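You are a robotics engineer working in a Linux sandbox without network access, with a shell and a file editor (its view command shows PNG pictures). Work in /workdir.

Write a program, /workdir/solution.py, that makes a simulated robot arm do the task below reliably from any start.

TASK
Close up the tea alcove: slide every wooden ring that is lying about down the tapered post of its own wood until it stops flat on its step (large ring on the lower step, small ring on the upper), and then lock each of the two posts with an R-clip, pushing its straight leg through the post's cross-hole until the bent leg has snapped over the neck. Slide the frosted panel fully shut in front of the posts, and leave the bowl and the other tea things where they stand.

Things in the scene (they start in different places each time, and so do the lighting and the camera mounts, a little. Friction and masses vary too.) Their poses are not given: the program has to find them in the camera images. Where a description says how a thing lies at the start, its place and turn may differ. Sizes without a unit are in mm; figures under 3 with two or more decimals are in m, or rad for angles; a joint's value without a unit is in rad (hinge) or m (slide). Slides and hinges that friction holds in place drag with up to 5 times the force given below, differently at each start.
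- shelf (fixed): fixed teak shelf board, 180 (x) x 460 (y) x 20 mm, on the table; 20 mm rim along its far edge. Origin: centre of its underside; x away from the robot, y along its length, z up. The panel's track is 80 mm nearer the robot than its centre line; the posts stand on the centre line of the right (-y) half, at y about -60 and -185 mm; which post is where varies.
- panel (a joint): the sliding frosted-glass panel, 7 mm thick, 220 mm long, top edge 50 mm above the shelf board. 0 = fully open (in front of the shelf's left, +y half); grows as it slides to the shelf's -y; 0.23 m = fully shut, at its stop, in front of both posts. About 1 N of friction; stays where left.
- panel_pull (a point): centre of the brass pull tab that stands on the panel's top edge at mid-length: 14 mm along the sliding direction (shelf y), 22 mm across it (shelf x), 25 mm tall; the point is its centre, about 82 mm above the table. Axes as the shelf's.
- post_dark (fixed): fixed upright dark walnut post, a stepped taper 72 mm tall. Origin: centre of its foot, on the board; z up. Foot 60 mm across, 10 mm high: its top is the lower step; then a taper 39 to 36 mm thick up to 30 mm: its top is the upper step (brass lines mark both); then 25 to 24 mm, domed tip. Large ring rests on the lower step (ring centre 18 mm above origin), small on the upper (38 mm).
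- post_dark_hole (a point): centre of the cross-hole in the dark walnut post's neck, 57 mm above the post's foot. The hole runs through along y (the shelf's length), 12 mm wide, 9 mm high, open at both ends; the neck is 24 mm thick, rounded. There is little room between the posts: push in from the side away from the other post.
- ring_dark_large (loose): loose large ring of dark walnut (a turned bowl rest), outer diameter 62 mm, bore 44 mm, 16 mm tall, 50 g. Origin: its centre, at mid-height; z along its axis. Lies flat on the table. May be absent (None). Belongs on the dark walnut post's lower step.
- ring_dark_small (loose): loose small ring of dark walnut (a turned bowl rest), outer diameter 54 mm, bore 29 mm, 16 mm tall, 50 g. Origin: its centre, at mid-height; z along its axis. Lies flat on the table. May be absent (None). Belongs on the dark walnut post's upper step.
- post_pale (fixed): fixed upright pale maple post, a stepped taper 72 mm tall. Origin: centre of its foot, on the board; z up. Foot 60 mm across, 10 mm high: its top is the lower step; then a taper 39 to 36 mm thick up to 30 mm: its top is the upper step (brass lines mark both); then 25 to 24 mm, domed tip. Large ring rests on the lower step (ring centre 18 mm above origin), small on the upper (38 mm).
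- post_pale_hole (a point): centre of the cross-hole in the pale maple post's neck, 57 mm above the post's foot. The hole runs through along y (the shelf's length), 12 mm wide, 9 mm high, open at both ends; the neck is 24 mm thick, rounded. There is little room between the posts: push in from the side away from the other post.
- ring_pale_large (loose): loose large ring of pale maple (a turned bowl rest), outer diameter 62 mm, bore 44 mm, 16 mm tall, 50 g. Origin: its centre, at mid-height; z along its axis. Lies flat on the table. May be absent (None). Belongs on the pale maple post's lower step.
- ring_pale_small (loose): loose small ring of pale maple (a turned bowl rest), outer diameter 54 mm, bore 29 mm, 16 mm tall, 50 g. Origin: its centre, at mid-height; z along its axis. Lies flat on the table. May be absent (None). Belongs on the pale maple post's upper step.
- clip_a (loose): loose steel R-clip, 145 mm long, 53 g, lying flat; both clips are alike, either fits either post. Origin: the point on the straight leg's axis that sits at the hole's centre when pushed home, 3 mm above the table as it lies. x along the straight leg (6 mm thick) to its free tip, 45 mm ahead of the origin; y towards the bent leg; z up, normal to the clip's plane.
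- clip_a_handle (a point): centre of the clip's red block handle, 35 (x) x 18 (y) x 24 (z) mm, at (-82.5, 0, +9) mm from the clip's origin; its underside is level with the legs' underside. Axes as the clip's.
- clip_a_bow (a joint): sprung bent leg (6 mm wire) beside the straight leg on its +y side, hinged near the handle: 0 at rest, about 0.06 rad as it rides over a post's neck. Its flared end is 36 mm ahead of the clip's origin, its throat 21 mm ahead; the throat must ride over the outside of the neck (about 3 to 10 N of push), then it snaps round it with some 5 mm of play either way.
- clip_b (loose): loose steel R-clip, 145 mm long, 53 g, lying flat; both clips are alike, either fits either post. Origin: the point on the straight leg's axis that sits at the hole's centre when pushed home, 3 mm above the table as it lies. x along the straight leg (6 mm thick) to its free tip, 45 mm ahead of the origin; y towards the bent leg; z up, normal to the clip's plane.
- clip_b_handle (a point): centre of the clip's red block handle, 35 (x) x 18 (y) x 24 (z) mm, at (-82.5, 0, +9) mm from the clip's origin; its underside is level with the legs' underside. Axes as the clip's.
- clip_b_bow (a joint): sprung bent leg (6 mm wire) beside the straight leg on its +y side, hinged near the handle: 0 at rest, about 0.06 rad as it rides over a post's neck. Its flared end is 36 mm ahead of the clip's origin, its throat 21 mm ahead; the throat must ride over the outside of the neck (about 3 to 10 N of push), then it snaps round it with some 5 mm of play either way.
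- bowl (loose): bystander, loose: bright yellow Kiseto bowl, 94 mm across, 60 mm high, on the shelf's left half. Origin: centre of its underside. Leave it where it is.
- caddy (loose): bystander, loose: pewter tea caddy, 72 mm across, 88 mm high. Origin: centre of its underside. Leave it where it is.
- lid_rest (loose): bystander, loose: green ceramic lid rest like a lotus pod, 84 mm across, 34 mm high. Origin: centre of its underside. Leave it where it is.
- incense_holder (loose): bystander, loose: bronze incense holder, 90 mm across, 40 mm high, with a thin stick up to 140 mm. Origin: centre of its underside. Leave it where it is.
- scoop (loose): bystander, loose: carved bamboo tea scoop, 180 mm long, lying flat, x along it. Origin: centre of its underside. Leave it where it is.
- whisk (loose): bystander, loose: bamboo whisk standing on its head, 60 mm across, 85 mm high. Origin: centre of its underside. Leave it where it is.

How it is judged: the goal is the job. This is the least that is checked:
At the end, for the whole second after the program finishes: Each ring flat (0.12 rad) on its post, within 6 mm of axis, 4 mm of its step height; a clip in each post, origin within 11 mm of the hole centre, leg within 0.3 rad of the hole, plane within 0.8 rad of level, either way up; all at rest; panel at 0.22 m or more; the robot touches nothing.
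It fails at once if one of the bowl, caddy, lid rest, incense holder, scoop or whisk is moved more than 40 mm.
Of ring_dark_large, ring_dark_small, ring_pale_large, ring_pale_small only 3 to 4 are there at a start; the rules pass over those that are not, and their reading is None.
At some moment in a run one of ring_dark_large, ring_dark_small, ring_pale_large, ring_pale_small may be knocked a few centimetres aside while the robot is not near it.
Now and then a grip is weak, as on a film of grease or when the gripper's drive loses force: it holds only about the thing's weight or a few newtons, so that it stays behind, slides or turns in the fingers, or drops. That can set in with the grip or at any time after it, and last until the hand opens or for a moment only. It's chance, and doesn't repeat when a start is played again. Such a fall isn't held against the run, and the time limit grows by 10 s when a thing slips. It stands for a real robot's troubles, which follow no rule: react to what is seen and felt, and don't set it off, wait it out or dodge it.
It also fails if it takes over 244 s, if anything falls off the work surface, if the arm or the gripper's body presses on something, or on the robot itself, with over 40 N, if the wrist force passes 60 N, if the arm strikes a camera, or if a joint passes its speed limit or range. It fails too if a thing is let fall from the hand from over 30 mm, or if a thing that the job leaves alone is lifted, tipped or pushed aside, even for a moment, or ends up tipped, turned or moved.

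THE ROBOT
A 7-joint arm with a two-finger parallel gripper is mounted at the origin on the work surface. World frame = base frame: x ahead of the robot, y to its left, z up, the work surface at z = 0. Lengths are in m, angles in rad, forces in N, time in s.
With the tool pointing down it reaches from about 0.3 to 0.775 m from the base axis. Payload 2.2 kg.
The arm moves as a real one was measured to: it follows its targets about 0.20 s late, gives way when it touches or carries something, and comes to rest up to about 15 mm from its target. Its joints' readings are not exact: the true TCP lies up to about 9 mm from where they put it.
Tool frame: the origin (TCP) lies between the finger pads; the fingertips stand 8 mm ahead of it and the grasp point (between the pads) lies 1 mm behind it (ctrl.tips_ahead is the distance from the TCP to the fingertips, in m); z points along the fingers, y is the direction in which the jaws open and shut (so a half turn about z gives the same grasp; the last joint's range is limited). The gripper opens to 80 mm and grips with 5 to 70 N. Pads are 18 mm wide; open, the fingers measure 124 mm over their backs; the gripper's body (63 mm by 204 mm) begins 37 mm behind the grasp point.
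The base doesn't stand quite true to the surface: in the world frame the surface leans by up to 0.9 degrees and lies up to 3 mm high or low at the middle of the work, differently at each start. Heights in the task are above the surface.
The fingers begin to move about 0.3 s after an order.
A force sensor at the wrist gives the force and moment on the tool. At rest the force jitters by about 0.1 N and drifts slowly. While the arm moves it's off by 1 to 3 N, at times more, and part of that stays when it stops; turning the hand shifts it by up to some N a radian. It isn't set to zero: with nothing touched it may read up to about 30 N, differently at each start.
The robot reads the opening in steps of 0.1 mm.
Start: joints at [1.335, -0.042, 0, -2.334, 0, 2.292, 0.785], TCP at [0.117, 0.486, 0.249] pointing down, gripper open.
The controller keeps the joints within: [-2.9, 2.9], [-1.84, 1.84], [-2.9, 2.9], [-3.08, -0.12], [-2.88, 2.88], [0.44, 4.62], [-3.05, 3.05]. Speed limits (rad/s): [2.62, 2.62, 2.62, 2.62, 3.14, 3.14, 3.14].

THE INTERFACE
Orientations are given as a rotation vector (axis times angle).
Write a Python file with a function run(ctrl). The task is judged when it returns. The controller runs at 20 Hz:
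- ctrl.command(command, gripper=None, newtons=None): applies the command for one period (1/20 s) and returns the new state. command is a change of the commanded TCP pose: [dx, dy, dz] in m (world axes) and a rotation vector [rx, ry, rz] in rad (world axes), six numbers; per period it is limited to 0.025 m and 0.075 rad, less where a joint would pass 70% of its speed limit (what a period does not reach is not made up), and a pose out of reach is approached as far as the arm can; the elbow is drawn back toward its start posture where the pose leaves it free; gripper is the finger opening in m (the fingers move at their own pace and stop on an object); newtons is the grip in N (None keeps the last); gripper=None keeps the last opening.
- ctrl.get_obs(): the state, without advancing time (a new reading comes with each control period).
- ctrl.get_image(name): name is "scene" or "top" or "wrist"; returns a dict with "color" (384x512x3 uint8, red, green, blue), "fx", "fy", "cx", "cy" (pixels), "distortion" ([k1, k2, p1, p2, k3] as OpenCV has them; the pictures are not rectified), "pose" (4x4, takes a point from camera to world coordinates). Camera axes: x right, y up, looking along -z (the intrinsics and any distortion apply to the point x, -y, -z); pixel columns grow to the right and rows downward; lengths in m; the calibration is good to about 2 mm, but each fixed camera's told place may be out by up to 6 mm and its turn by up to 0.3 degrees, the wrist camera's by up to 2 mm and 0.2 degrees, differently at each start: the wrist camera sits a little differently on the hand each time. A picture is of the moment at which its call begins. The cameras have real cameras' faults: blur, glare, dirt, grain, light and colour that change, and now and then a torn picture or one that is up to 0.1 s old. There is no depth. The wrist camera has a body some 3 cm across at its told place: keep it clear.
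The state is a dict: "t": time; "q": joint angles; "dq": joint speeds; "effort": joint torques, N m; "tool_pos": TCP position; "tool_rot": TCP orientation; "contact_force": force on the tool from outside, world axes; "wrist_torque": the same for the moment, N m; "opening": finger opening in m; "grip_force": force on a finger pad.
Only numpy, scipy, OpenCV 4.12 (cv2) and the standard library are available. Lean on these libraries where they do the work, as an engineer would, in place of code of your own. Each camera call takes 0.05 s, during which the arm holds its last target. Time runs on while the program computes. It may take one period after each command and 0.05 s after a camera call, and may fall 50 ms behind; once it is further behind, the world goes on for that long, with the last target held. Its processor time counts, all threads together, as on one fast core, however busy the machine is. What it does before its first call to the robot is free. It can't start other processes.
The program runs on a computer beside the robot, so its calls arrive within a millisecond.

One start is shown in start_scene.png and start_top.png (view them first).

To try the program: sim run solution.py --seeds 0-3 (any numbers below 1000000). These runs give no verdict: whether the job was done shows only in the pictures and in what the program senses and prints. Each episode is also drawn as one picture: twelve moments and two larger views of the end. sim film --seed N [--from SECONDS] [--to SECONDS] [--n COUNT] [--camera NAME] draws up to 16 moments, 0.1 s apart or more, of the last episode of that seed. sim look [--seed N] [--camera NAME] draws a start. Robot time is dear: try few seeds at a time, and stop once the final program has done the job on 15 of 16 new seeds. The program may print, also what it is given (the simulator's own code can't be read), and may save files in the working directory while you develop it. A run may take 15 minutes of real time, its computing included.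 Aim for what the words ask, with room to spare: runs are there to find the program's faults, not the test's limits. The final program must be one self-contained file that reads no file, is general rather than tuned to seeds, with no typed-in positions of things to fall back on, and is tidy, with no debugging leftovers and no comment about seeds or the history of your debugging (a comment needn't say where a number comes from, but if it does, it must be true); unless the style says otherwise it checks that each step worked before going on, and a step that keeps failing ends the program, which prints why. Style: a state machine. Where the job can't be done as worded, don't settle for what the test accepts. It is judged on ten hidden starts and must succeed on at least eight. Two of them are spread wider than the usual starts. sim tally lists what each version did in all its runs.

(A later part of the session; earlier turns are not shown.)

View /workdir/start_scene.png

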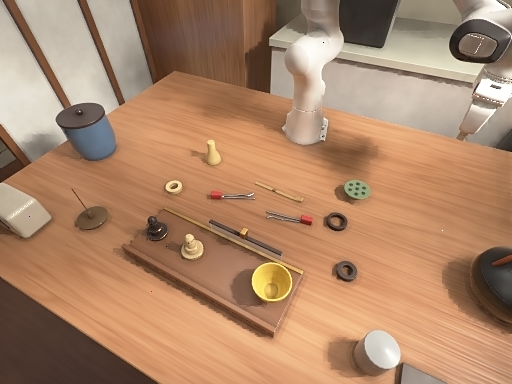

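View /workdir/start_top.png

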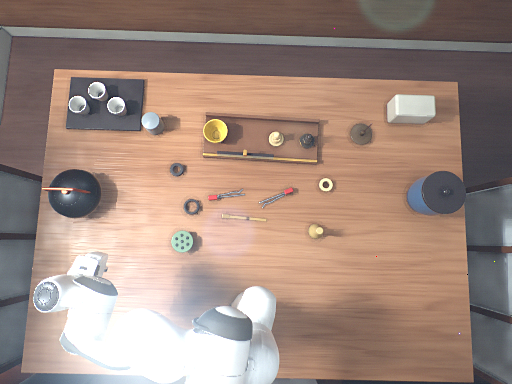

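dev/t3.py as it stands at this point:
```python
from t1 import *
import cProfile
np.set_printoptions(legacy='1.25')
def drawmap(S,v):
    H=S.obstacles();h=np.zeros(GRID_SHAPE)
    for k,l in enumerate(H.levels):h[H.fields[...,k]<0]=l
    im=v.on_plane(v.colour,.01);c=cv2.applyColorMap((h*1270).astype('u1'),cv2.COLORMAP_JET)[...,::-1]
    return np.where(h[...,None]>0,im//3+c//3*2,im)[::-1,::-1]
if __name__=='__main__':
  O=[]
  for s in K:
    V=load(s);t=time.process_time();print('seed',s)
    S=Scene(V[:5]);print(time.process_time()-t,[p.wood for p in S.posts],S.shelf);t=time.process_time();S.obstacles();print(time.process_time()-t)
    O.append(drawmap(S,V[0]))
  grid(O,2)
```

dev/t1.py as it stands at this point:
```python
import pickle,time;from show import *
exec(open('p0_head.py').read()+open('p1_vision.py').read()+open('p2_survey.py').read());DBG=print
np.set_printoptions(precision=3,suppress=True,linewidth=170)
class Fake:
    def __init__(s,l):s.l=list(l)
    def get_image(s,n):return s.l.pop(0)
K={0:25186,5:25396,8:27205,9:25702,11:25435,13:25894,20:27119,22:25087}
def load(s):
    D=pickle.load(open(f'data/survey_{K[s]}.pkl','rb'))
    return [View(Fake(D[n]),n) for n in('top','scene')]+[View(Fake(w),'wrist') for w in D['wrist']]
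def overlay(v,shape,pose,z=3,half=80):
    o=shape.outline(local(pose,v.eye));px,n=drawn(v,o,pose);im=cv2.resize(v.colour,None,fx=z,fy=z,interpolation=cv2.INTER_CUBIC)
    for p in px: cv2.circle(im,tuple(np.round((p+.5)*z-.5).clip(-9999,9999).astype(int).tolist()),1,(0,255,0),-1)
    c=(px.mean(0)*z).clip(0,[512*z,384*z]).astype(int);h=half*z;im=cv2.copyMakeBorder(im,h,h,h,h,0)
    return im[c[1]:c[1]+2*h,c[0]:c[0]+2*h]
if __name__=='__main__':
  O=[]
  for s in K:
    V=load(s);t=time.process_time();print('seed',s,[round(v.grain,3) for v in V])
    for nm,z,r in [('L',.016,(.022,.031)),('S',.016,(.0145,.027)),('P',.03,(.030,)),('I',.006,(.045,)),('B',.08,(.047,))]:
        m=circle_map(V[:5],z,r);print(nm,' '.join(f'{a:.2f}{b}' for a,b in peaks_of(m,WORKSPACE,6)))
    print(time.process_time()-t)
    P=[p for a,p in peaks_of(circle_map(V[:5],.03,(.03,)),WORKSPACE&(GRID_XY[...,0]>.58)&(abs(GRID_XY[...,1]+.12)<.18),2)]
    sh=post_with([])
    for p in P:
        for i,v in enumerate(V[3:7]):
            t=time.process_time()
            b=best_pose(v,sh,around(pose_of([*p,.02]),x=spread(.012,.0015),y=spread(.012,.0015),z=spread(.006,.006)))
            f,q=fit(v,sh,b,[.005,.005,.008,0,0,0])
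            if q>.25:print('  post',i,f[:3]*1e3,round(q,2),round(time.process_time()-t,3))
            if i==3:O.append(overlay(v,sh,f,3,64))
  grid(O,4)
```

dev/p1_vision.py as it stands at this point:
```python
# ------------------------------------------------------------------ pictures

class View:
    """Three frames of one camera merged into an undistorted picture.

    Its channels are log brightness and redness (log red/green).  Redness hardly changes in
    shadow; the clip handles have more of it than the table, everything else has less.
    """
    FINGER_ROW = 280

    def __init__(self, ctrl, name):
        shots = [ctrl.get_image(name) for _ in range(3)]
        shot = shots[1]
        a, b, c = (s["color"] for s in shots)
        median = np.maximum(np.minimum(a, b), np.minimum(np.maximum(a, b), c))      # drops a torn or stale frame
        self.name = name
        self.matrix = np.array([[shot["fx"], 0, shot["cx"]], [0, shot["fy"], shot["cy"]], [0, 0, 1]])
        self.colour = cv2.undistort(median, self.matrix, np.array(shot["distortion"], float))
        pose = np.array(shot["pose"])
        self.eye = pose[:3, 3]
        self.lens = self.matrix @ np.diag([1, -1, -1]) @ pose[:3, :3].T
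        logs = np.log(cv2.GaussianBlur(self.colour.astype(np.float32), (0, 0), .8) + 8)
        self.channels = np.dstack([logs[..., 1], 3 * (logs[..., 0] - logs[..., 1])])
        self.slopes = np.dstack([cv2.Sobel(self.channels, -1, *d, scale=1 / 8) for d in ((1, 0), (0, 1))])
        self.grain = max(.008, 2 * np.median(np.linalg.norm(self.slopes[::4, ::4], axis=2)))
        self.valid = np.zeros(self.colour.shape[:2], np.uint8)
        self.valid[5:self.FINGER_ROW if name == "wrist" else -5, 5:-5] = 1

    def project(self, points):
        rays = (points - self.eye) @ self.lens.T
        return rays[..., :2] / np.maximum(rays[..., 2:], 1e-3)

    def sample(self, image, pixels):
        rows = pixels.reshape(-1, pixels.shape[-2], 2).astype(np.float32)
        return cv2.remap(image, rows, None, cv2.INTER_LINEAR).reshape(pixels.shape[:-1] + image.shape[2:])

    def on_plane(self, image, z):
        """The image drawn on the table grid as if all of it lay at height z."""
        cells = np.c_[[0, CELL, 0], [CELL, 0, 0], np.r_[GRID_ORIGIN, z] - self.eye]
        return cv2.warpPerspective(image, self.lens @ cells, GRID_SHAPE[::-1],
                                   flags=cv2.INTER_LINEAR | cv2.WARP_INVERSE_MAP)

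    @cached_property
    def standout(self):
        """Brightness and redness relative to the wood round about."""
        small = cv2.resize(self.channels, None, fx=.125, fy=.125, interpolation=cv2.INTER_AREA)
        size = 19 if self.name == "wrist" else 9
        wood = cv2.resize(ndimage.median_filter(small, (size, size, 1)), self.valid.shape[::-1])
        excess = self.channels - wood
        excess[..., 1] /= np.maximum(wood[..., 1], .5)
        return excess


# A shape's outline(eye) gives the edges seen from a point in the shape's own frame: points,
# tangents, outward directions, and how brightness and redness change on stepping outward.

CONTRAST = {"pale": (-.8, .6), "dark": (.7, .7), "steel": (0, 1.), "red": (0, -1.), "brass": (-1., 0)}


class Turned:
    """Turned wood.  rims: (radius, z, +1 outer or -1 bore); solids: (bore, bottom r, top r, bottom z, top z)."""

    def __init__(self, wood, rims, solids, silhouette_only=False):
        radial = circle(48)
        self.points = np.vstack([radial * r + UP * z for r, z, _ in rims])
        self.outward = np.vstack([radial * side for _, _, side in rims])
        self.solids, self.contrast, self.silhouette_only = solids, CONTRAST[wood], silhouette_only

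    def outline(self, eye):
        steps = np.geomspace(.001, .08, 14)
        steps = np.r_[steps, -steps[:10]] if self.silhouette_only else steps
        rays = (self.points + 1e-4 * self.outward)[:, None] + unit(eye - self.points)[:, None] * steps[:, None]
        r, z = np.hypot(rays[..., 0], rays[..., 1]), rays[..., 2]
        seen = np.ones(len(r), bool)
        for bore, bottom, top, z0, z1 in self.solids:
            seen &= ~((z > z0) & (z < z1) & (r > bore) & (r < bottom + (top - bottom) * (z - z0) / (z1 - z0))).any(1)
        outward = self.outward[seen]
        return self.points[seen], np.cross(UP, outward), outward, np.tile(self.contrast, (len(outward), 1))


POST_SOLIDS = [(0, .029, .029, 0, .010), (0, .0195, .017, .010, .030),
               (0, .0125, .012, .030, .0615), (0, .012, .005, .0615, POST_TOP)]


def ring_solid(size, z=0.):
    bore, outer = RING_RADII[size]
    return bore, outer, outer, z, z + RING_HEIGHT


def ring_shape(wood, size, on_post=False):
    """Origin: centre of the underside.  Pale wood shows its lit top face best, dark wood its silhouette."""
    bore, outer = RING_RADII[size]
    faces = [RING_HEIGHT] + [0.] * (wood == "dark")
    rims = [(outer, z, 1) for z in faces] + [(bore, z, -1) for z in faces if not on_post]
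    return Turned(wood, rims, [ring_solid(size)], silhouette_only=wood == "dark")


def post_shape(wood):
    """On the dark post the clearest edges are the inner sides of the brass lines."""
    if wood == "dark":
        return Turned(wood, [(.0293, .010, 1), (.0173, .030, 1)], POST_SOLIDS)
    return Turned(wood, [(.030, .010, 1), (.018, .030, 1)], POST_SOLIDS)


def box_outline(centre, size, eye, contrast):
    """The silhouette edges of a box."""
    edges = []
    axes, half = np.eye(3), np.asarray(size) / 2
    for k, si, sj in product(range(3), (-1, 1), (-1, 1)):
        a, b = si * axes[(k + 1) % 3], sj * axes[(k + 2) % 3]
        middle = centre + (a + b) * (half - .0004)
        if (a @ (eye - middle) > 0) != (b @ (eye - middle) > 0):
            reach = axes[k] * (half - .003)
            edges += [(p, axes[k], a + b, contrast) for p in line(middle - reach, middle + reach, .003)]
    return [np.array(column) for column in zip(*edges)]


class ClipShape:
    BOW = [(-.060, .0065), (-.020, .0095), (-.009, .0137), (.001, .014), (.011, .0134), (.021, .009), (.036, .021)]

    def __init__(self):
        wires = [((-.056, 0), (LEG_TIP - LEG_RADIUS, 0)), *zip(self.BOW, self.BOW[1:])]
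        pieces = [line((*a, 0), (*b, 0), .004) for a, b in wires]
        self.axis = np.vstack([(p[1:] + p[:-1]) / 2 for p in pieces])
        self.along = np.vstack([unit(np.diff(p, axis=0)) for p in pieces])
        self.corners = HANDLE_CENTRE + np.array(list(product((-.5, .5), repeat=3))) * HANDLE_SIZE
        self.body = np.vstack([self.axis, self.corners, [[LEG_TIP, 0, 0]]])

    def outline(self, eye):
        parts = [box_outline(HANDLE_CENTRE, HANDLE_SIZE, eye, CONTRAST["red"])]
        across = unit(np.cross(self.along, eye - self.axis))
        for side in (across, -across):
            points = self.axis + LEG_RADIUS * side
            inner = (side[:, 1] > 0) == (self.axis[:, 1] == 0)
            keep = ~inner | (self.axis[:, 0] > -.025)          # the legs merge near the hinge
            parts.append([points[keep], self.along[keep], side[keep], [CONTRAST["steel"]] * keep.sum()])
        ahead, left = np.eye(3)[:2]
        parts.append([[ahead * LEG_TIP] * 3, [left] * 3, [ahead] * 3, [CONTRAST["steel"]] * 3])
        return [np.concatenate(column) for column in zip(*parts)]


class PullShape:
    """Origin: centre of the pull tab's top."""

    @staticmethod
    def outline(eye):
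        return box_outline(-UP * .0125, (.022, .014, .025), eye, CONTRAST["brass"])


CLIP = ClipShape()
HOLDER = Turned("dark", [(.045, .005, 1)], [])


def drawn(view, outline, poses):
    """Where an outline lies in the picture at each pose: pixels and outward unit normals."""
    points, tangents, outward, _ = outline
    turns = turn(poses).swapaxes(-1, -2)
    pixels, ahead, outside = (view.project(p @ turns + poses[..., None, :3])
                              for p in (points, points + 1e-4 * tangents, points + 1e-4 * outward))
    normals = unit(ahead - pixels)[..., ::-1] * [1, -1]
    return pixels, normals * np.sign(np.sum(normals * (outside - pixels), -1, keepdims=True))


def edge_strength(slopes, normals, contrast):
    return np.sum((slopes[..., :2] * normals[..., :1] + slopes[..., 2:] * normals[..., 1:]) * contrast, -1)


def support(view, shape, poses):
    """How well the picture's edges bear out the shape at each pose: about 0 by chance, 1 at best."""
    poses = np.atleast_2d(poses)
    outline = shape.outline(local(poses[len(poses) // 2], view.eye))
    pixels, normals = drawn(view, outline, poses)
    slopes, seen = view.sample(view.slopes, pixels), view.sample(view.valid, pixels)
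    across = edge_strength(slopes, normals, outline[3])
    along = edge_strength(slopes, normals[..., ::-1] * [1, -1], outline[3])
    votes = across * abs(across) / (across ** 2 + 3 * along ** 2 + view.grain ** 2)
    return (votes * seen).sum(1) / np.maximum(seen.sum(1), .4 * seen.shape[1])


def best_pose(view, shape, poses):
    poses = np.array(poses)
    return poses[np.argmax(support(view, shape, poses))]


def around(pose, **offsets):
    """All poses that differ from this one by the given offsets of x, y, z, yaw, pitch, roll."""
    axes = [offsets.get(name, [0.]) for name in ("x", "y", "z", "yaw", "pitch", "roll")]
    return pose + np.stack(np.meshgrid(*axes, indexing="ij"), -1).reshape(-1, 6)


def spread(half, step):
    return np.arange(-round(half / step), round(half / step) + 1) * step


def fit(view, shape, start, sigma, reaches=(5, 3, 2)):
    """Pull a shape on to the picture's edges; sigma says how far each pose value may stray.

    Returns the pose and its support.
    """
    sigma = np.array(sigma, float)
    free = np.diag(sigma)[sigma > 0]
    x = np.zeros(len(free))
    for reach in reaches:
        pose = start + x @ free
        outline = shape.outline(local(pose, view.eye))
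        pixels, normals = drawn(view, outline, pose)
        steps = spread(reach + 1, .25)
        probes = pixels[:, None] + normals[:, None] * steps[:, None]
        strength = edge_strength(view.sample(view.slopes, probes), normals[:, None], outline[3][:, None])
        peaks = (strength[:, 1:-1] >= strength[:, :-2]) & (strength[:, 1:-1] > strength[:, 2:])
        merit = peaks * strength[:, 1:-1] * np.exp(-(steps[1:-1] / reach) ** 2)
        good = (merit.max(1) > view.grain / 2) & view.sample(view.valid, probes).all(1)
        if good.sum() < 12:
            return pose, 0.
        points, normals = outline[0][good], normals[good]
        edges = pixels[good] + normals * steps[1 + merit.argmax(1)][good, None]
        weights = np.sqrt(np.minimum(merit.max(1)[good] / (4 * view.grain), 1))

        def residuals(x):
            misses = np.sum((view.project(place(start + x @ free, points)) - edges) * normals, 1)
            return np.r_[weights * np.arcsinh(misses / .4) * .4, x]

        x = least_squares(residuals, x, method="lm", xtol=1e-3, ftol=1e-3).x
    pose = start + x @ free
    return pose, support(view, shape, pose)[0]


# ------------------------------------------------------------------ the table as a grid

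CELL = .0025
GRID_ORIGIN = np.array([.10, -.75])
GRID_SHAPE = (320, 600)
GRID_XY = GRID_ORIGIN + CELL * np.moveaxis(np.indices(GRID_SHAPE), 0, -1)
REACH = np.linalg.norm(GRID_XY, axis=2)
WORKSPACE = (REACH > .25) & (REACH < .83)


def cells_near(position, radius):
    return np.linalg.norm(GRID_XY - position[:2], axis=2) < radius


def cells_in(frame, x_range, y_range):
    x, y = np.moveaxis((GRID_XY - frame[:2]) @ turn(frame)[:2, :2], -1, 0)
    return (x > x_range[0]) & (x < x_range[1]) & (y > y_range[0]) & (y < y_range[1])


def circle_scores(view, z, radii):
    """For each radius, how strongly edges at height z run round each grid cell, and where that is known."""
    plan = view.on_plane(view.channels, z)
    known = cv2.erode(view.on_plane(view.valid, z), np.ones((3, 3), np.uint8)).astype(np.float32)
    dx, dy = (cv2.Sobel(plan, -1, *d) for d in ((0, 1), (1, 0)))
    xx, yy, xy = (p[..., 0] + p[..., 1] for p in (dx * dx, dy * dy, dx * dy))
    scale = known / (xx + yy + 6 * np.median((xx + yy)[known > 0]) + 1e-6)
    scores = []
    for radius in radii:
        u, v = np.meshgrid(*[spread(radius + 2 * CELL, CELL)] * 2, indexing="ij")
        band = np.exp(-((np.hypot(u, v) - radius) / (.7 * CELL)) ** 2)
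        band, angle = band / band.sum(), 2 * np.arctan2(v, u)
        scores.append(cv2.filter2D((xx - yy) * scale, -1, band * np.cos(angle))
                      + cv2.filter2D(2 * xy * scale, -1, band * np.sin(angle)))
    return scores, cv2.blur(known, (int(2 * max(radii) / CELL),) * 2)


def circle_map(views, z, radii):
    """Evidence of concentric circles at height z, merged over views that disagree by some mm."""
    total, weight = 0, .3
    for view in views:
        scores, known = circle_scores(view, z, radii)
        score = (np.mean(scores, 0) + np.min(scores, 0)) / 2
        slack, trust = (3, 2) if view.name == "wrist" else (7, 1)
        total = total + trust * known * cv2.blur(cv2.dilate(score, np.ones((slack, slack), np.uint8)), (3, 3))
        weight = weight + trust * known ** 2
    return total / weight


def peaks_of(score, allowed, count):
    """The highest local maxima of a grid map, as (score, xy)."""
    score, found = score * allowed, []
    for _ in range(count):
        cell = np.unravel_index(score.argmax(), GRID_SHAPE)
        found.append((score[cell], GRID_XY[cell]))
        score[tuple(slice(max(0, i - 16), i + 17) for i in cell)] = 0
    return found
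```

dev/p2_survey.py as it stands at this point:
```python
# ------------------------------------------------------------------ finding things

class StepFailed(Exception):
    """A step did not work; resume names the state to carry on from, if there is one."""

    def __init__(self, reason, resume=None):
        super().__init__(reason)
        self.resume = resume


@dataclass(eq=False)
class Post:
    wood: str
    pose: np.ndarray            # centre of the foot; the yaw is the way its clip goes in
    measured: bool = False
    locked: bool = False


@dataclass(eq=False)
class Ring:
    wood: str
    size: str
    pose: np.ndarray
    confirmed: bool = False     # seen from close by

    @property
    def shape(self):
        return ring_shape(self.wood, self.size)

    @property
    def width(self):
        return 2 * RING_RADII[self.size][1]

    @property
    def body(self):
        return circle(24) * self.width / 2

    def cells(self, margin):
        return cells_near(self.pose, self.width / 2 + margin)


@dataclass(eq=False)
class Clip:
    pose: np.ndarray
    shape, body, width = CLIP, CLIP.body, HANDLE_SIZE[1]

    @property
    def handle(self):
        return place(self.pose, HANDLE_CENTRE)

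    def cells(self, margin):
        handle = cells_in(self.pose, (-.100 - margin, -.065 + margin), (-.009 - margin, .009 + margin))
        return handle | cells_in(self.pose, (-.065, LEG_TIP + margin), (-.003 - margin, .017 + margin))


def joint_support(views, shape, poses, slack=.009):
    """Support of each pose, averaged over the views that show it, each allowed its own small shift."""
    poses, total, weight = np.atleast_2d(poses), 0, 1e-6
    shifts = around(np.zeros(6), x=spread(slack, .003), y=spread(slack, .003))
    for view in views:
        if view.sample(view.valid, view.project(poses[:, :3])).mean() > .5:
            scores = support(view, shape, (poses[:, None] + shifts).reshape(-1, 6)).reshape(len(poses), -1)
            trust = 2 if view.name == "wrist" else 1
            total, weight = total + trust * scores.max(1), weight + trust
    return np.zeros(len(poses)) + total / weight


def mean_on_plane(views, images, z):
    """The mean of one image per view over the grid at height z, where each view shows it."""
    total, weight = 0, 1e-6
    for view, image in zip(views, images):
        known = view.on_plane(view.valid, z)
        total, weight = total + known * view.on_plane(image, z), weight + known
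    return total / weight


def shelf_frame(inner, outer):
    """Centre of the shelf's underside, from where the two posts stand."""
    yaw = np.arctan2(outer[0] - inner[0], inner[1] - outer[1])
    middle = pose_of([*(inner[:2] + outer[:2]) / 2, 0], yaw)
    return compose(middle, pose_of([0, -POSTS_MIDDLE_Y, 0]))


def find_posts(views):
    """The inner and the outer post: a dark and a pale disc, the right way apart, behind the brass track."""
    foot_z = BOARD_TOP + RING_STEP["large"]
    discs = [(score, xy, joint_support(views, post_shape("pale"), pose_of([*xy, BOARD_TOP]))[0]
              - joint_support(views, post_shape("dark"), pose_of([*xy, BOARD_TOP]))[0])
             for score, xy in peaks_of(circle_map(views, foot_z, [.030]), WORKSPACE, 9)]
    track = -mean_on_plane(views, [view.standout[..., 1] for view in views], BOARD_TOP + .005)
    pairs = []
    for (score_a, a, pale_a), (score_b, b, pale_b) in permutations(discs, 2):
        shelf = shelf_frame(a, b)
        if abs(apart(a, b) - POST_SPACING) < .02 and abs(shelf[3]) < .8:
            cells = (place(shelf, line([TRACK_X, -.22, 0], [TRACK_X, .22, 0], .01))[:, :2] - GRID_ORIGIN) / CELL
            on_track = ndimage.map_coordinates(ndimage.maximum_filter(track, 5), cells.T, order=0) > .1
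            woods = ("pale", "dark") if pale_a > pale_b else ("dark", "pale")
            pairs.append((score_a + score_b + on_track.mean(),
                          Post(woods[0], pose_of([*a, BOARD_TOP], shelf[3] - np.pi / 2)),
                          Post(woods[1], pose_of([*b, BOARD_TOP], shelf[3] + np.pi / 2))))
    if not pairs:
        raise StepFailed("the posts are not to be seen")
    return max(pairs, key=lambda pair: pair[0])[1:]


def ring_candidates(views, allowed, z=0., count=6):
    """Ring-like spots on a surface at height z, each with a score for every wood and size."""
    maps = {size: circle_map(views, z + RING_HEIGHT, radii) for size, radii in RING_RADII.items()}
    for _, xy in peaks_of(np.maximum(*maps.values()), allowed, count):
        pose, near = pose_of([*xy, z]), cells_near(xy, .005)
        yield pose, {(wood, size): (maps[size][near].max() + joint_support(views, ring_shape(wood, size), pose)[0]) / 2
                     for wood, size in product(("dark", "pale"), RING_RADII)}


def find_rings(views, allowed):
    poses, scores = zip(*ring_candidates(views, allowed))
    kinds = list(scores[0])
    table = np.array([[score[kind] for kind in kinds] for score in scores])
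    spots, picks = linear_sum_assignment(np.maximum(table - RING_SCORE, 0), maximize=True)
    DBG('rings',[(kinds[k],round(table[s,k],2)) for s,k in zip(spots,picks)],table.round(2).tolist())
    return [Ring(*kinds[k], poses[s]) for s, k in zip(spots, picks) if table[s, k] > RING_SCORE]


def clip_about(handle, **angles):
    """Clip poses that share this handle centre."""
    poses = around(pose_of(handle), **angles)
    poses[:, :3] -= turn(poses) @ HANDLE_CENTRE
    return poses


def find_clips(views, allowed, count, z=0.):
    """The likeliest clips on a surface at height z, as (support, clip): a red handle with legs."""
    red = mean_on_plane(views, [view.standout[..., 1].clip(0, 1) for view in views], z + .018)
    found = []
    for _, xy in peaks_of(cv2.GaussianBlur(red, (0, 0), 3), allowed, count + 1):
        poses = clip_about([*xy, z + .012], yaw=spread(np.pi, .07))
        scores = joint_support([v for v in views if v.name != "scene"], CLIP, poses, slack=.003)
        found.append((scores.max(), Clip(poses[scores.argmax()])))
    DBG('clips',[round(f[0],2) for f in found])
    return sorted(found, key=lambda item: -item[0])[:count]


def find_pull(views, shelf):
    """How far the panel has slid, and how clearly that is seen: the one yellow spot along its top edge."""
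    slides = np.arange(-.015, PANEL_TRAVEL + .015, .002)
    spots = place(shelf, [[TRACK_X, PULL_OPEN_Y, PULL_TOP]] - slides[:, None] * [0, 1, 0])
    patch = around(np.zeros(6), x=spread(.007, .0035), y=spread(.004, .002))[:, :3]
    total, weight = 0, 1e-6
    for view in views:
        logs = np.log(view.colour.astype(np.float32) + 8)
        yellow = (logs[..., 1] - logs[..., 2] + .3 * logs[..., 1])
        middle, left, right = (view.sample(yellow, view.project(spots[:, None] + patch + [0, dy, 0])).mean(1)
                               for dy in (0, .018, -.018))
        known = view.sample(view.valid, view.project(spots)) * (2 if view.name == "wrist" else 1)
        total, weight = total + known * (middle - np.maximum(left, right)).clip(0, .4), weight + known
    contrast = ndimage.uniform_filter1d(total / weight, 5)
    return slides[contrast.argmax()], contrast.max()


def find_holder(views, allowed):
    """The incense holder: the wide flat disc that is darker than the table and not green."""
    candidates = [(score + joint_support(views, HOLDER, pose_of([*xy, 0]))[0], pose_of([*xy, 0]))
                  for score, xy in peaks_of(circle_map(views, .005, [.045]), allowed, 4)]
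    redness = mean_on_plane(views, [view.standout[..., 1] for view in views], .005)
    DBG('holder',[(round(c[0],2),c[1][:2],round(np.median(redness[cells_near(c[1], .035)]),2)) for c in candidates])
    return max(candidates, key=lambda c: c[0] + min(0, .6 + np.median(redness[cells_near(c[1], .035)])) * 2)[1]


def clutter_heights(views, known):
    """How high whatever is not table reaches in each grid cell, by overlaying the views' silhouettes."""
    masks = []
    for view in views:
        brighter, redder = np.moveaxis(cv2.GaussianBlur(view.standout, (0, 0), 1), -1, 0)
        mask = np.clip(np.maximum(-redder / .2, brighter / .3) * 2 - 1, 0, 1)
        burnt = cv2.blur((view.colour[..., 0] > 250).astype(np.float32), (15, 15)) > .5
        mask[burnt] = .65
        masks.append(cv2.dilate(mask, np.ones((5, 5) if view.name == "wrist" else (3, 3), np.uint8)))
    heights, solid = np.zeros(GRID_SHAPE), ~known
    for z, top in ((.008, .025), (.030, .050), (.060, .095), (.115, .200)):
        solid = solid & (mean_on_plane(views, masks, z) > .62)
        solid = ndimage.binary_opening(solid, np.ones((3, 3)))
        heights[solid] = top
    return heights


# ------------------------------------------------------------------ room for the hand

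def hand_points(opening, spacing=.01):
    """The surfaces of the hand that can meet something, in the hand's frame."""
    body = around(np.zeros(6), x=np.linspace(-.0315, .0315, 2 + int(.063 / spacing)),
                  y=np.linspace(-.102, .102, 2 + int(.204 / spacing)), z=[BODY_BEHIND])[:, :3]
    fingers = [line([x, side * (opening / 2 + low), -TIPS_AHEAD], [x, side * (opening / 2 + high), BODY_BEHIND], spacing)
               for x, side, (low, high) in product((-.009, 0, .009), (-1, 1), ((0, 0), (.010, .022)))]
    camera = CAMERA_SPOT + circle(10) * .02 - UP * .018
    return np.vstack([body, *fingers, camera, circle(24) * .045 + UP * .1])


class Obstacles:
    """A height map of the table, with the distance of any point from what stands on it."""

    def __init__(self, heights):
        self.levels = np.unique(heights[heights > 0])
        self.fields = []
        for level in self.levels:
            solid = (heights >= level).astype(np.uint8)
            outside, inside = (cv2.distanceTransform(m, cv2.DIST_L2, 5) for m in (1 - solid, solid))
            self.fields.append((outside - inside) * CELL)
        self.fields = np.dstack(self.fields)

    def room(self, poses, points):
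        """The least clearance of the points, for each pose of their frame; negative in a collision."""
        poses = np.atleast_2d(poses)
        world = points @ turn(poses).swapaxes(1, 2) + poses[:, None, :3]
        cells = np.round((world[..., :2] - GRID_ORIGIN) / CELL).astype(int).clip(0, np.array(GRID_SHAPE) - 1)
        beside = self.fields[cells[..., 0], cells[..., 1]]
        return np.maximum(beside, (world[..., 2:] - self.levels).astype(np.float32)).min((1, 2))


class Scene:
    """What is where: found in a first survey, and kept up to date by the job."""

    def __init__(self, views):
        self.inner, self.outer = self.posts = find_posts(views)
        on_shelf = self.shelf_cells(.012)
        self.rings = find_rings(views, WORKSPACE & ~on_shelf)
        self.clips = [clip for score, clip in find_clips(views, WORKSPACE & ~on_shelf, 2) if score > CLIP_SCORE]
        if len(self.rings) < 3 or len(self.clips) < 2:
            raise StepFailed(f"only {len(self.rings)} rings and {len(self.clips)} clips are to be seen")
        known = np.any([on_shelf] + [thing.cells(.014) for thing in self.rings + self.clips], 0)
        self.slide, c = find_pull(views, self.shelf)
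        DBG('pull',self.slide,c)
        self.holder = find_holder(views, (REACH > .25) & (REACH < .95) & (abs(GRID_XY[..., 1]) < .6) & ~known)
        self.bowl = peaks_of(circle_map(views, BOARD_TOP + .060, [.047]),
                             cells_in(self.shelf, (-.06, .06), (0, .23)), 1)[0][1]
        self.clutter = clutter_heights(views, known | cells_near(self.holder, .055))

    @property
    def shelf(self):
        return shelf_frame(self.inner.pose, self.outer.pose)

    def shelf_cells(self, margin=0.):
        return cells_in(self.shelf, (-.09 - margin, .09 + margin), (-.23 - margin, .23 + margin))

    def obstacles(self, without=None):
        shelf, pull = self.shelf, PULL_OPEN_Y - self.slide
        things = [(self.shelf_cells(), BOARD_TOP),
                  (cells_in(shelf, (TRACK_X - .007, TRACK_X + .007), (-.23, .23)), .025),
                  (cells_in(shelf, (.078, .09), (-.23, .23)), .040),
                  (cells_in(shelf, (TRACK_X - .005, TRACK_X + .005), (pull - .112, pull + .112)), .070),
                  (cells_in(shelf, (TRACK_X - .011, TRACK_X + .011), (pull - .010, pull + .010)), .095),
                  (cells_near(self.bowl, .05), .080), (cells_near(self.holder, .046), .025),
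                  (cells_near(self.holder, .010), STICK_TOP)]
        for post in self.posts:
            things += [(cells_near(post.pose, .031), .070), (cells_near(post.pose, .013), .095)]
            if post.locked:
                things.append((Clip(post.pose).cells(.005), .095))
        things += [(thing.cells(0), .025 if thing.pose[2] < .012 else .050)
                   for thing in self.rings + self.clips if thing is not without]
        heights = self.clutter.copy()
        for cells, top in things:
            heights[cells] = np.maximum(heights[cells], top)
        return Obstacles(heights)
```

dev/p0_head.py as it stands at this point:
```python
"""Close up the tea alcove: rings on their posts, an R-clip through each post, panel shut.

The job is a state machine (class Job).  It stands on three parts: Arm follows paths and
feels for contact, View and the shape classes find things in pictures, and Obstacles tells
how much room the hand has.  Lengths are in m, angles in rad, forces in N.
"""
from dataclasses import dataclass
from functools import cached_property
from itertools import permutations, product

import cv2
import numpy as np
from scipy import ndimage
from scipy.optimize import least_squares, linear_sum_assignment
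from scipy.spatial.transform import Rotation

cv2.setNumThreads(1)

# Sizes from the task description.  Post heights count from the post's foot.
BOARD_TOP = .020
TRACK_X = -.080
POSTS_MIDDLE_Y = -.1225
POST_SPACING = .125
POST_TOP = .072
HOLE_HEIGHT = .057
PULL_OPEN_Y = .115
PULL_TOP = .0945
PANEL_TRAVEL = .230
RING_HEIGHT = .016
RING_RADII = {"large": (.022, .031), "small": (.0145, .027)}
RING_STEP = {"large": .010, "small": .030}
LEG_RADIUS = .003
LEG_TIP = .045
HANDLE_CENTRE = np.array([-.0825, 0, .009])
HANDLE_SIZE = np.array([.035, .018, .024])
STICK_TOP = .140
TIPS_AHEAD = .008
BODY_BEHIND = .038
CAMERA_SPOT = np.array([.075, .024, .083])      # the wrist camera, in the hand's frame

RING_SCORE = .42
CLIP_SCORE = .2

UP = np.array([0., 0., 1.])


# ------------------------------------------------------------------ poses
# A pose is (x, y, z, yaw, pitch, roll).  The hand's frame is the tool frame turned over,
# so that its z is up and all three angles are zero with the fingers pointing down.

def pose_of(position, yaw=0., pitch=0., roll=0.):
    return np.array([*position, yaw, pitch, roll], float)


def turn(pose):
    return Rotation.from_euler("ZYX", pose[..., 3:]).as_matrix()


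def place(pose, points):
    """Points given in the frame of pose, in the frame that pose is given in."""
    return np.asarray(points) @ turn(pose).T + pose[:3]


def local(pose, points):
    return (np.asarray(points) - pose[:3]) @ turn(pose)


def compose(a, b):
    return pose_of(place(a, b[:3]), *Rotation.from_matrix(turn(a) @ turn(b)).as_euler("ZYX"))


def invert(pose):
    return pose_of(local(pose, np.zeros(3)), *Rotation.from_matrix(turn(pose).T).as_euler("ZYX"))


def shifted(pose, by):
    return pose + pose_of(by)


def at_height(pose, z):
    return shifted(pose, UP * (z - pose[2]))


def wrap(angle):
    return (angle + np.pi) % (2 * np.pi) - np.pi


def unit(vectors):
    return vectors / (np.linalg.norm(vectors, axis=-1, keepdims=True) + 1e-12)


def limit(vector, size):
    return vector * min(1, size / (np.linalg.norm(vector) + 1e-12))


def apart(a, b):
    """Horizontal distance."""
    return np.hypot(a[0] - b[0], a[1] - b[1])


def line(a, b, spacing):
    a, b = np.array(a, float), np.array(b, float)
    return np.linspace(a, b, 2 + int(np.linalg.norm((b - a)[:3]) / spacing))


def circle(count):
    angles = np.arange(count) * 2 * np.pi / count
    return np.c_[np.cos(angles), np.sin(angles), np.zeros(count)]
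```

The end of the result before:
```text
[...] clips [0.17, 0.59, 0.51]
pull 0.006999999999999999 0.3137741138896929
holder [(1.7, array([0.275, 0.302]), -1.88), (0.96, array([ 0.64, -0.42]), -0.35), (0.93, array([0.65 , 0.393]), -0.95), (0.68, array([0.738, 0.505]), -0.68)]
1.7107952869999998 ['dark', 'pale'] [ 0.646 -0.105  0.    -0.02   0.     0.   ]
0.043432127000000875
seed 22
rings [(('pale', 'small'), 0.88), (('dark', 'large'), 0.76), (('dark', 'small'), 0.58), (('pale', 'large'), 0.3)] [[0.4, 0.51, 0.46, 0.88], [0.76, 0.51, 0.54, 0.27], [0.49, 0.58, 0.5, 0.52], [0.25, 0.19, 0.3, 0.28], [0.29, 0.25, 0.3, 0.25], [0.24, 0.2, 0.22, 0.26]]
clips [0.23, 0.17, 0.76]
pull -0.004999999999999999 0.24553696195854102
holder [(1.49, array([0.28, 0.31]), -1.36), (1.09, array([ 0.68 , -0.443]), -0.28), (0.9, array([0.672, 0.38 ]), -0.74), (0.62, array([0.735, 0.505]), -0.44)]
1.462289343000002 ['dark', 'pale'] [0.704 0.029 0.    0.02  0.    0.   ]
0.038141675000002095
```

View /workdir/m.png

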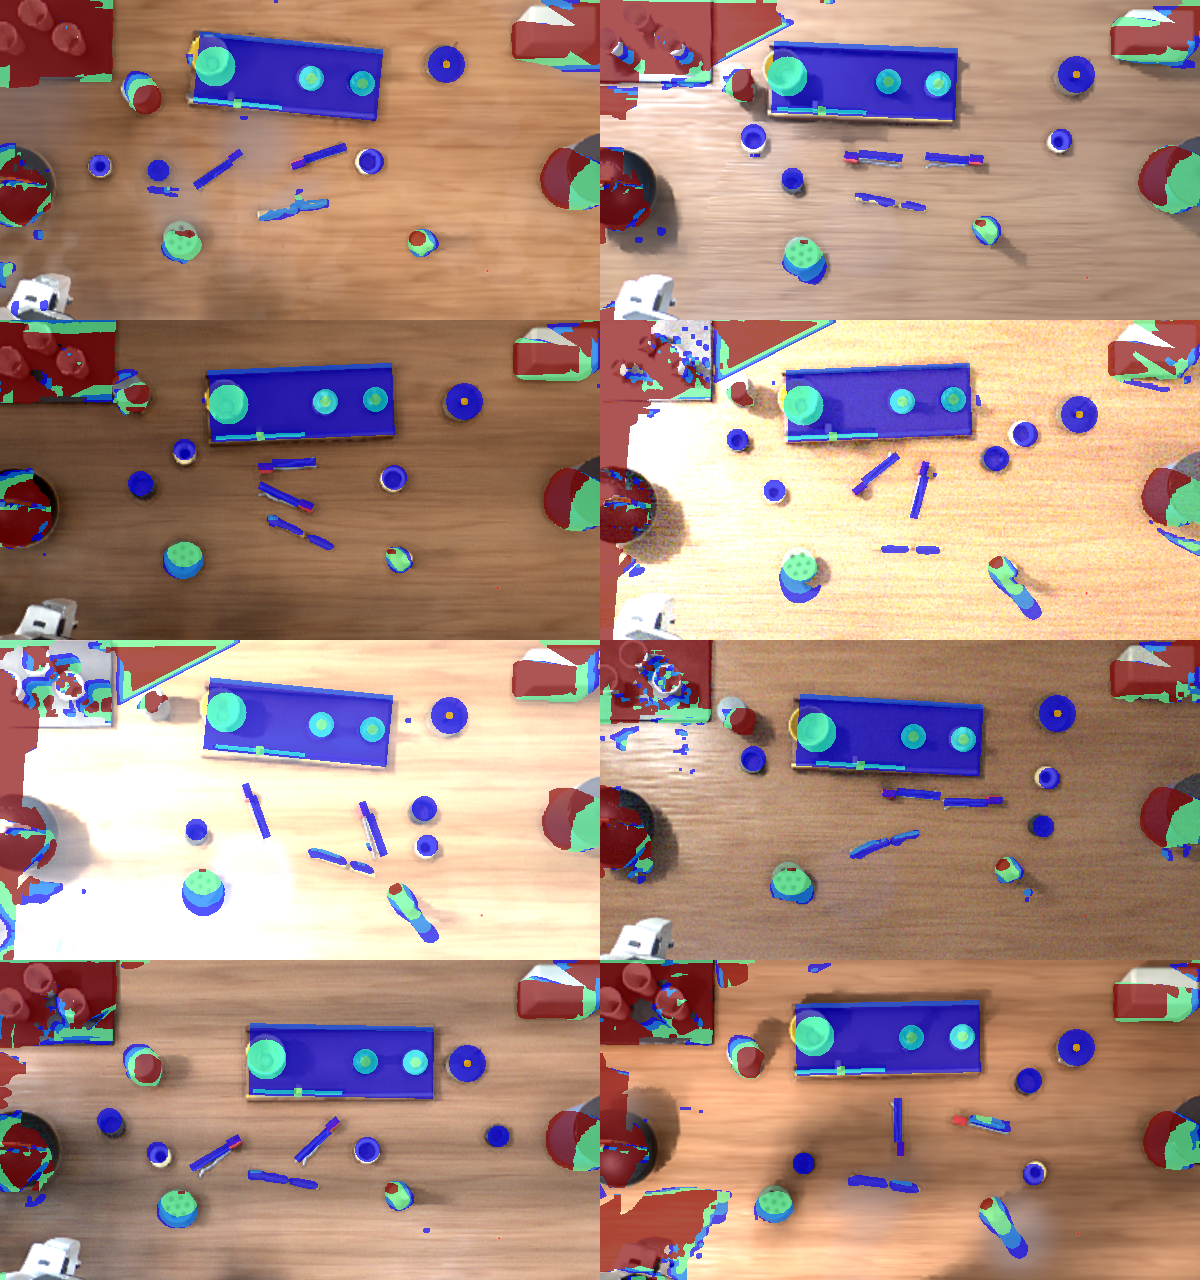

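```bash
cd /workdir/dev; python3 - <<'E'
s=open('p1_vision.py').read()
s=s.replace('''        excess = self.channels - wood
''','''        wood = np.maximum(wood, np.median(small, (0, 1)) * [1, .65] - [.6, 0]).astype(np.float32)
        excess = self.channels - wood
''')
open('p1_vision.py','w').write(s)
s=open('p2_survey.py').read()
a=s.index('def ring_candidates');b=s.index('def find_rings')
s=s[:a]+'''def paleness(views, ring):
    """From -1 to 1: how much brighter the ring's top is than the wood it lies on."""
    top = place(ring.pose, circle(24) * np.mean(RING_RADII[ring.size]) + UP * RING_HEIGHT)
    levels = [np.median(view.sample(view.standout, view.project(top))[:, 0]) for view in views
              if view.sample(view.valid, view.project(top)).mean() > .7]
    return np.tanh(np.mean(levels) / .15) if levels else 0.


def wrong_wood(views, ring):
    return .25 * max(0, paleness(views, ring) * (1 if ring.wood == "dark" else -1))


def ring_candidates(views, allowed, z=0., count=6):
    """Ring-like spots on a surface at height z, each with a score for every wood and size."""
    maps = {size: circle_map(views, z + RING_HEIGHT, radii) for size, radii in RING_RADII.items()}
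    for _, xy in peaks_of(np.maximum(*maps.values()), allowed, count):
        pose, near, scores = pose_of([*xy, z]), cells_near(xy, .005), {}
        for wood, size in product(("dark", "pale"), RING_RADII):
            ring = Ring(wood, size, pose)
            shape_score = (maps[size][near].max() + joint_support(views, ring.shape, pose)[0]) / 2
            scores[wood, size] = shape_score - wrong_wood(views, ring)
        yield pose, scores


'''+s[b:]
a=s.index('def find_clips');b=s.index('def find_pull')
s=s[:a]+'''def find_clips(views, allowed, count, z=0.):
    """The likeliest clips on a surface at height z, as (support, clip): a red handle with legs."""
    reds = [cv2.GaussianBlur(view.on_plane(view.standout[..., 1].clip(0, 1) * view.valid, z + .018), (0, 0), 3)
            for view in views]
    shown = np.sum([view.on_plane(view.valid, z) for view in views], 0)
    found = []
    for _, spot in peaks_of(np.sum(reds, 0) / (shown + .5), allowed, count + 1):
        sightings = []
        for view, red in zip(views, reds):
            strength, xy = peaks_of(red, cells_near(spot, .015), 1)[0]
            if strength > .05 and view.name != "scene":
                poses = clip_about([*xy, z + .012], yaw=spread(np.pi, .06))
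                scores = joint_support([view], CLIP, poses, slack=.003)
                sightings.append((scores.max(), Clip(poses[scores.argmax()])))
        found += sorted(sightings, key=lambda item: -item[0])[:1]
    DBG('clips',[round(f[0],2) for f in found])
    return sorted(found, key=lambda item: -item[0])[:count]


'''+s[b:]
a=s.index('def find_holder');b=s.index('def clutter_heights')
s=s[:a]+'''def find_round_things(views, allowed):
    """Where each of the round tea things stands, by its rim and by not being the table's colour."""
    found = {}
    for name, (radius, rim_z, _) in ROUND_THINGS.items():
        unlike = mean_on_plane(views, [(-view.standout[..., 1]).clip(0, .3) for view in views], rim_z)
        score = circle_map(views, rim_z, [radius]) + cv2.blur(unlike, (int(1.3 * radius / CELL),) * 2)
        found[name] = peaks_of(score, allowed, 1)[0][1]
        DBG(name,[(round(a,2),b) for a,b in peaks_of(score, allowed, 2)])
        allowed = allowed & ~cells_near(found[name], radius + .035)
    return found


'''+s[b:]
s=s.replace("(.115, .200))","(.130, .200))")
s=s.replace("np.maximum(-redder / .2, brighter / .3) * 2 - 1","np.max([-redder / .2, brighter / .3, -brighter / 1.2], 0) * 2 - 1")
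a=s.index('        self.holder = find_holder');b=s.index('        self.bowl =')
s=s[:a]+'''        self.things = find_round_things(views, (REACH > .2) & (REACH < .95) & (abs(GRID_XY[..., 1]) < .62) & ~known)
        for name, xy in self.things.items():
            known |= cells_near(xy, ROUND_THINGS[name][0] + .02)
'''+s[b:]
s=s.replace("known | cells_near(self.holder, .055))","known)")
s=s.replace('''(cells_near(self.bowl, .05), .080), (cells_near(self.holder, .046), .025),
                  (cells_near(self.holder, .010), STICK_TOP)]
''','''(cells_near(self.bowl, .05), .080), (cells_near(self.things["incense holder"], .008), STICK_TOP)]
        things += [(cells_near(self.things[name], radius + .003), top) for name, (radius, _, top) in ROUND_THINGS.items()]
''')
open('p2_survey.py','w').write(s)
s=open('p0_head.py').read().replace("STICK_TOP = .140\n",'''STICK_TOP = .140
ROUND_THINGS = {"lid rest": (.042, .034, .040), "caddy": (.036, .088, .095),        # radius, its height, top
                "incense holder": (.045, .005, .025), "whisk": (.030, .022, .095)}
''');open('p0_head.py','w').write(s)
E
python3 t3.py
```

View /workdir/m.png

```text
seed 0
rings [(('pale', 'small'), 0.72), (('pale', 'large'), 0.77), (('dark', 'small'), 0.61), (('dark', 'large'), 0.08)] [[0.15, 0.21, 0.41, 0.72], [0.39, 0.33, 0.77, 0.42], [0.4, 0.61, 0.12, 0.36], [0.08, -0.03, 0.26, 0.26], [0.04, -0.01, 0.28, 0.24], [0.17, 0.23, 0.06, 0.05]]
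clips [0.8, 0.73, 0.14]
pull -0.004999999999999999 0.2887550031691287
lid rest [(1.11, array([0.295, 0.292])), (0.88, array([ 0.738, -0.347]))]
caddy [(1.04, array([0.652, 0.383])), (0.9, array([0.767, 0.545]))]
incense holder [(0.89, array([ 0.738, -0.367])), (0.58, array([0.745, 0.51 ]))]
whisk [(0.84, array([ 0.295, -0.3  ])), (0.59, array([0.723, 0.495]))]
2.349808779 ['pale', 'dark'] [ 0.708  0.028  0.    -0.098  0.     0.   ]
0.05029884899999981
seed 5
rings [(('pale', 'large'), 0.83), (('pale', 'small'), 0.81), (('dark', 'small'), 0.6), (('dark', 'large'), 0.32)] [[0.38, 0.37, 0.83, 0.44], [0.25, 0.2, 0.37, 0.81], [0.47, 0.6, 0.19, 0.3], [0.32, 0.32, 0.03, 0.08], [0.11, -0.04, 0.28, 0.3], [0.16, 0.12, 0.31, 0.24]]
clips [0.73, 0.83, 0.11]
pull 0.011000000000000003 0.2821190244637747
lid rest [(1.14, array([0.258, 0.235])), (0.7, array([0.738, 0.5  ]))]
caddy [(0.94, array([0.688, 0.39 ])), (0.63, array([0.723, 0.488]))]
incense holder [(0.77, array([ 0.713, -0.443])), (0.7, array([0.752, 0.515]))]
whisk [(0.89, array([ 0.328, -0.215])), (0.77, array([0.735, 0.51 ]))]
2.1661368220000004 ['dark', 'pale'] [ 0.697  0.087  0.    -0.04   0.     0.   ]
0.04002182500000018
seed 8
rings [(('pale', 'large'), 0.89), (('pale', 'small'), 0.89), (('dark', 'large'), 0.76), (('dark', 'small'), 0.09)] [[0.32, 0.17, 0.89, 0.49], [0.17, 0.27, 0.38, 0.89], [0.76, 0.57, 0.38, 0.13], [0.2, 0.09, 0.32, 0.26], [0.13, -0.01, 0.24, 0.27], [0.3, 0.32, 0.14, 0.08]]
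clips [0.82, 0.75, 0.31]
pull 0.009000000000000001 0.33804905308005234
lid rest [(1.15, array([0.307, 0.288])), (0.8, array([0.772, 0.552]))]
caddy [(1.08, array([0.713, 0.41 ])), (0.94, array([0.76 , 0.535]))]
incense holder [(0.85, array([ 0.695, -0.412])), (0.51, array([0.772, 0.552]))]
whisk [(0.73, array([ 0.307, -0.245])), (0.58, array([0.723, 0.498]))]
2.3861599689999995 ['pale', 'dark'] [ 0.693 -0.005  0.     0.04   0.     0.   ]
0.05241232000000018
seed 9
rings [(('pale', 'large'), 0.67), (('pale', 'small'), 0.77), (('dark', 'small'), 0.56), (('dark', 'large'), 0.66)] [[0.38, 0.29, 0.67, 0.23], [0.28, 0.2, 0.37, 0.77], [0.43, 0.56, 0.15, 0.34], [0.66, 0.5, 0.28, 0.06], [0.04, -0.04, 0.22, 0.22], [0.24, 0.27, 0.09, 0.03]]
clips [0.77, 0.81, 0.3]
pull -0.002999999999999999 0.3137658549932885
lid rest [(0.94, array([0.28 , 0.248])), (0.61, array([0.733, 0.492]))]
caddy [(0.82, array([0.705, 0.387])), (0.58, array([0.742, 0.472]))]
incense holder [(0.61, array([ 0.662, -0.45 ])), (0.59, array([0.742, 0.505]))]
whisk [(0.71, array([ 0.277, -0.255])), (0.6, array([0.725, 0.488]))]
2.23711634 ['pale', 'dark'] [0.693 0.051 0.    0.039 0.    0.   ]
0.0461083079999991
seed 11
rings [(('pale', 'small'), 0.82), (('dark', 'large'), 0.75), (('dark', 'small'), 0.59), (('pale', 'large'), 0.23)] [[0.2, 0.21, 0.4, 0.82], [0.75, 0.55, 0.32, 0.07], [0.45, 0.59, 0.21, 0.22], [0.1, 0.01, 0.23, 0.26], [0.22, 0.15, 0.28, 0.23], [0.22, 0.26, 0.06, -0.02]]
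clips [0.79, 0.82, 0.05]
pull 0.027000000000000003 0.24748456251469308
lid rest [(0.9, array([0.287, 0.243])), (0.66, array([ 0.703, -0.35 ]))]
caddy [(0.78, array([0.733, 0.353])), (0.7, array([0.72 , 0.617]))]
incense holder [(0.84, array([ 0.71 , -0.375])), (0.58, array([0.745, 0.502]))]
whisk [(0.74, array([ 0.25 , -0.253])), (0.7, array([0.75, 0.49]))]
2.1932736740000003 ['pale', 'dark'] [ 0.693  0.003  0.    -0.098  0.     0.   ]
0.052615150000001165
seed 13
rings [(('dark', 'large'), 0.7), (('pale', 'small'), 0.78), (('dark', 'small'), 0.63), (('pale', 'large'), 0.22)] [[0.7, 0.52, 0.38, 0.14], [0.21, 0.17, 0.37, 0.78], [0.44, 0.63, 0.14, 0.25], [0.09, -0.06, 0.22, 0.24], [0.26, 0.12, 0.28, 0.23], [0.21, 0.28, 0.03, 0.06]]
clips [0.78, 0.85, 0.19]
pull 0.047 0.28309351579068504
lid rest [(1.12, array([0.295, 0.27 ])), (0.66, array([ 0.718, -0.367]))]
caddy [(1.01, array([0.7 , 0.39])), (0.66, array([0.765, 0.542]))]
incense holder [(0.73, array([ 0.713, -0.395])), (0.58, array([0.742, 0.515]))]
whisk [(0.77, array([ 0.325, -0.268])), (0.67, array([0.752, 0.515]))]
2.182011857999999 ['dark', 'pale'] [ 0.661  0.025  0.    -0.06   0.     0.   ]
0.04361669699999915
seed 20
rings [(('pale', 'large'), 0.91), (('dark', 'small'), 0.76), (('pale', 'small'), 0.85), (('dark', 'large'), 0.69)] [[0.33, 0.17, 0.91, 0.51], [0.51, 0.76, 0.21, 0.48], [0.27, 0.24, 0.38, 0.85], [0.69, 0.55, 0.39, 0.14], [0.19, -0.03, 0.25, 0.28], [0.11, 0.08, 0.31, 0.26]]
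clips [0.7, 0.69, 0.28]
pull 0.006999999999999999 0.3137741138896929
lid rest [(1.15, array([0.285, 0.305])), (0.88, array([0.642, 0.39 ]))]
caddy [(1.11, array([0.63 , 0.385])), (1.0, array([0.765, 0.545]))]
incense holder [(0.84, array([ 0.64, -0.42])), (0.59, array([0.738, 0.505]))]
whisk [(0.86, array([ 0.315, -0.242])), (0.72, array([0.772, 0.552]))]
2.142354814000001 ['dark', 'pale'] [ 0.646 -0.105  0.    -0.02   0.     0.   ]
0.047274057999999286
seed 22
rings [(('pale', 'small'), 0.88), (('dark', 'large'), 0.76), (('dark', 'small'), 0.58), (('pale', 'large'), 0.3)] [[0.22, 0.26, 0.46, 0.88], [0.76, 0.51, 0.29, 0.02], [0.49, 0.58, 0.25, 0.27], [0.02, -0.06, 0.3, 0.28], [0.29, 0.25, 0.07, 0.02], [0.05, -0.04, 0.22, 0.26]]
clips [0.73, 0.14, 0.89]
pull -0.004999999999999999 0.24553696195854102
lid rest [(1.14, array([0.295, 0.308])), (0.81, array([0.77 , 0.555]))]
caddy [(1.09, array([0.65 , 0.377])), (0.95, array([0.757, 0.535]))]
incense holder [(0.81, array([ 0.68 , -0.443])), (0.53, array([0.735, 0.505]))]
whisk [(0.77, array([ 0.275, -0.23 ])), (0.63, array([0.77 , 0.552]))]
2.105298310000002 ['dark', 'pale'] [0.704 0.029 0.    0.02  0.    0.   ]
0.044358516999999154
```

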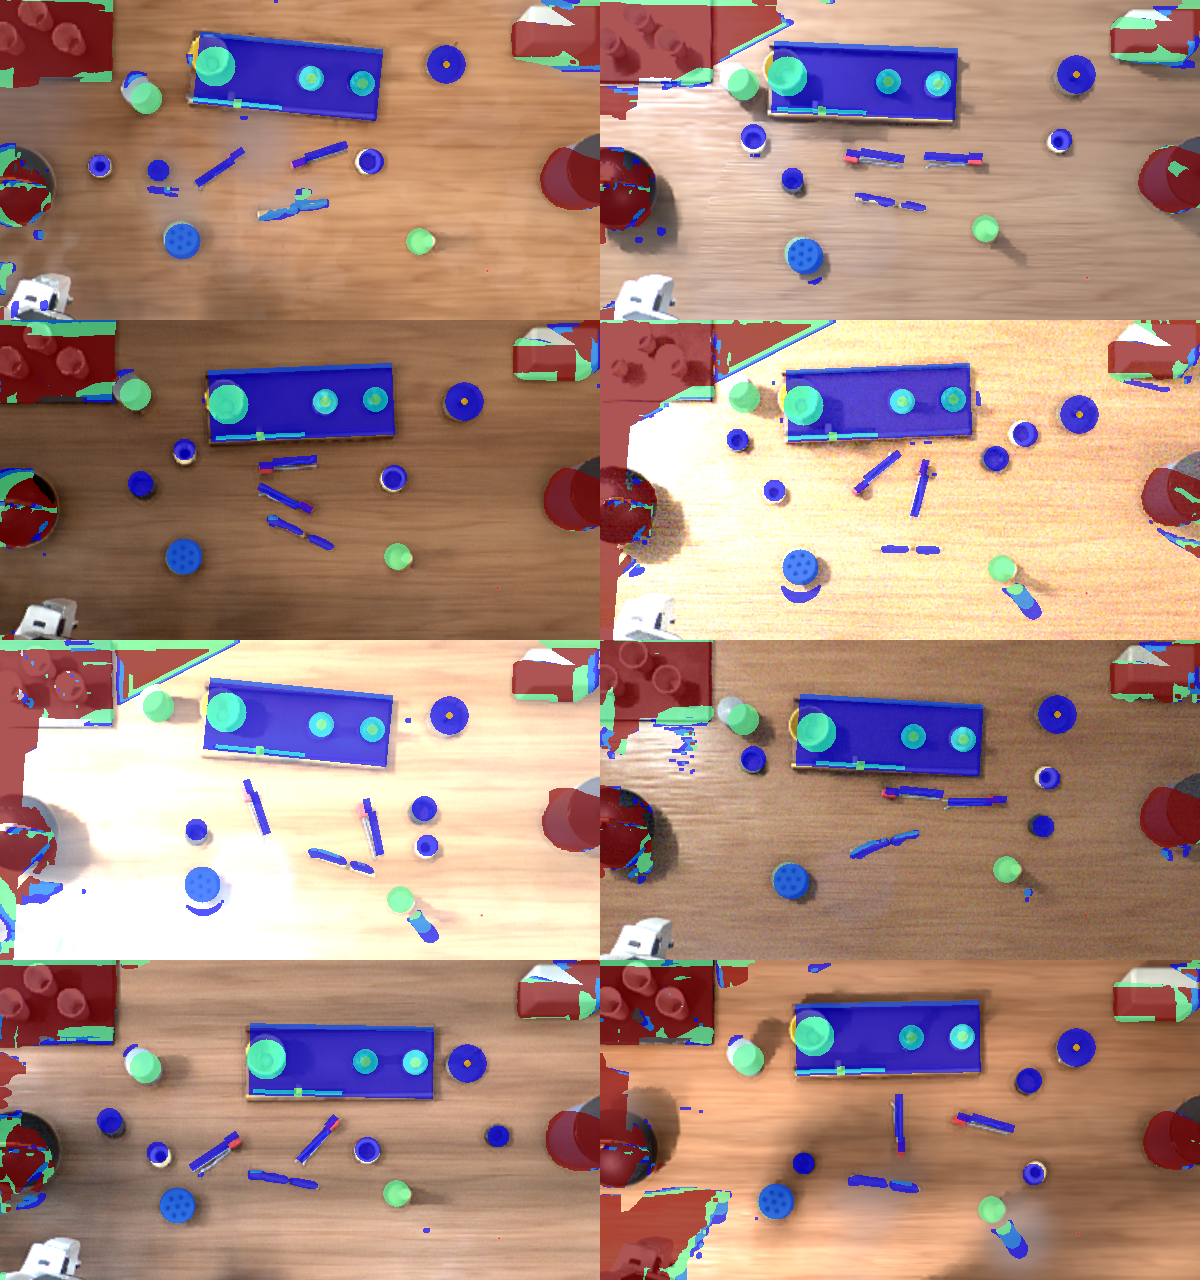

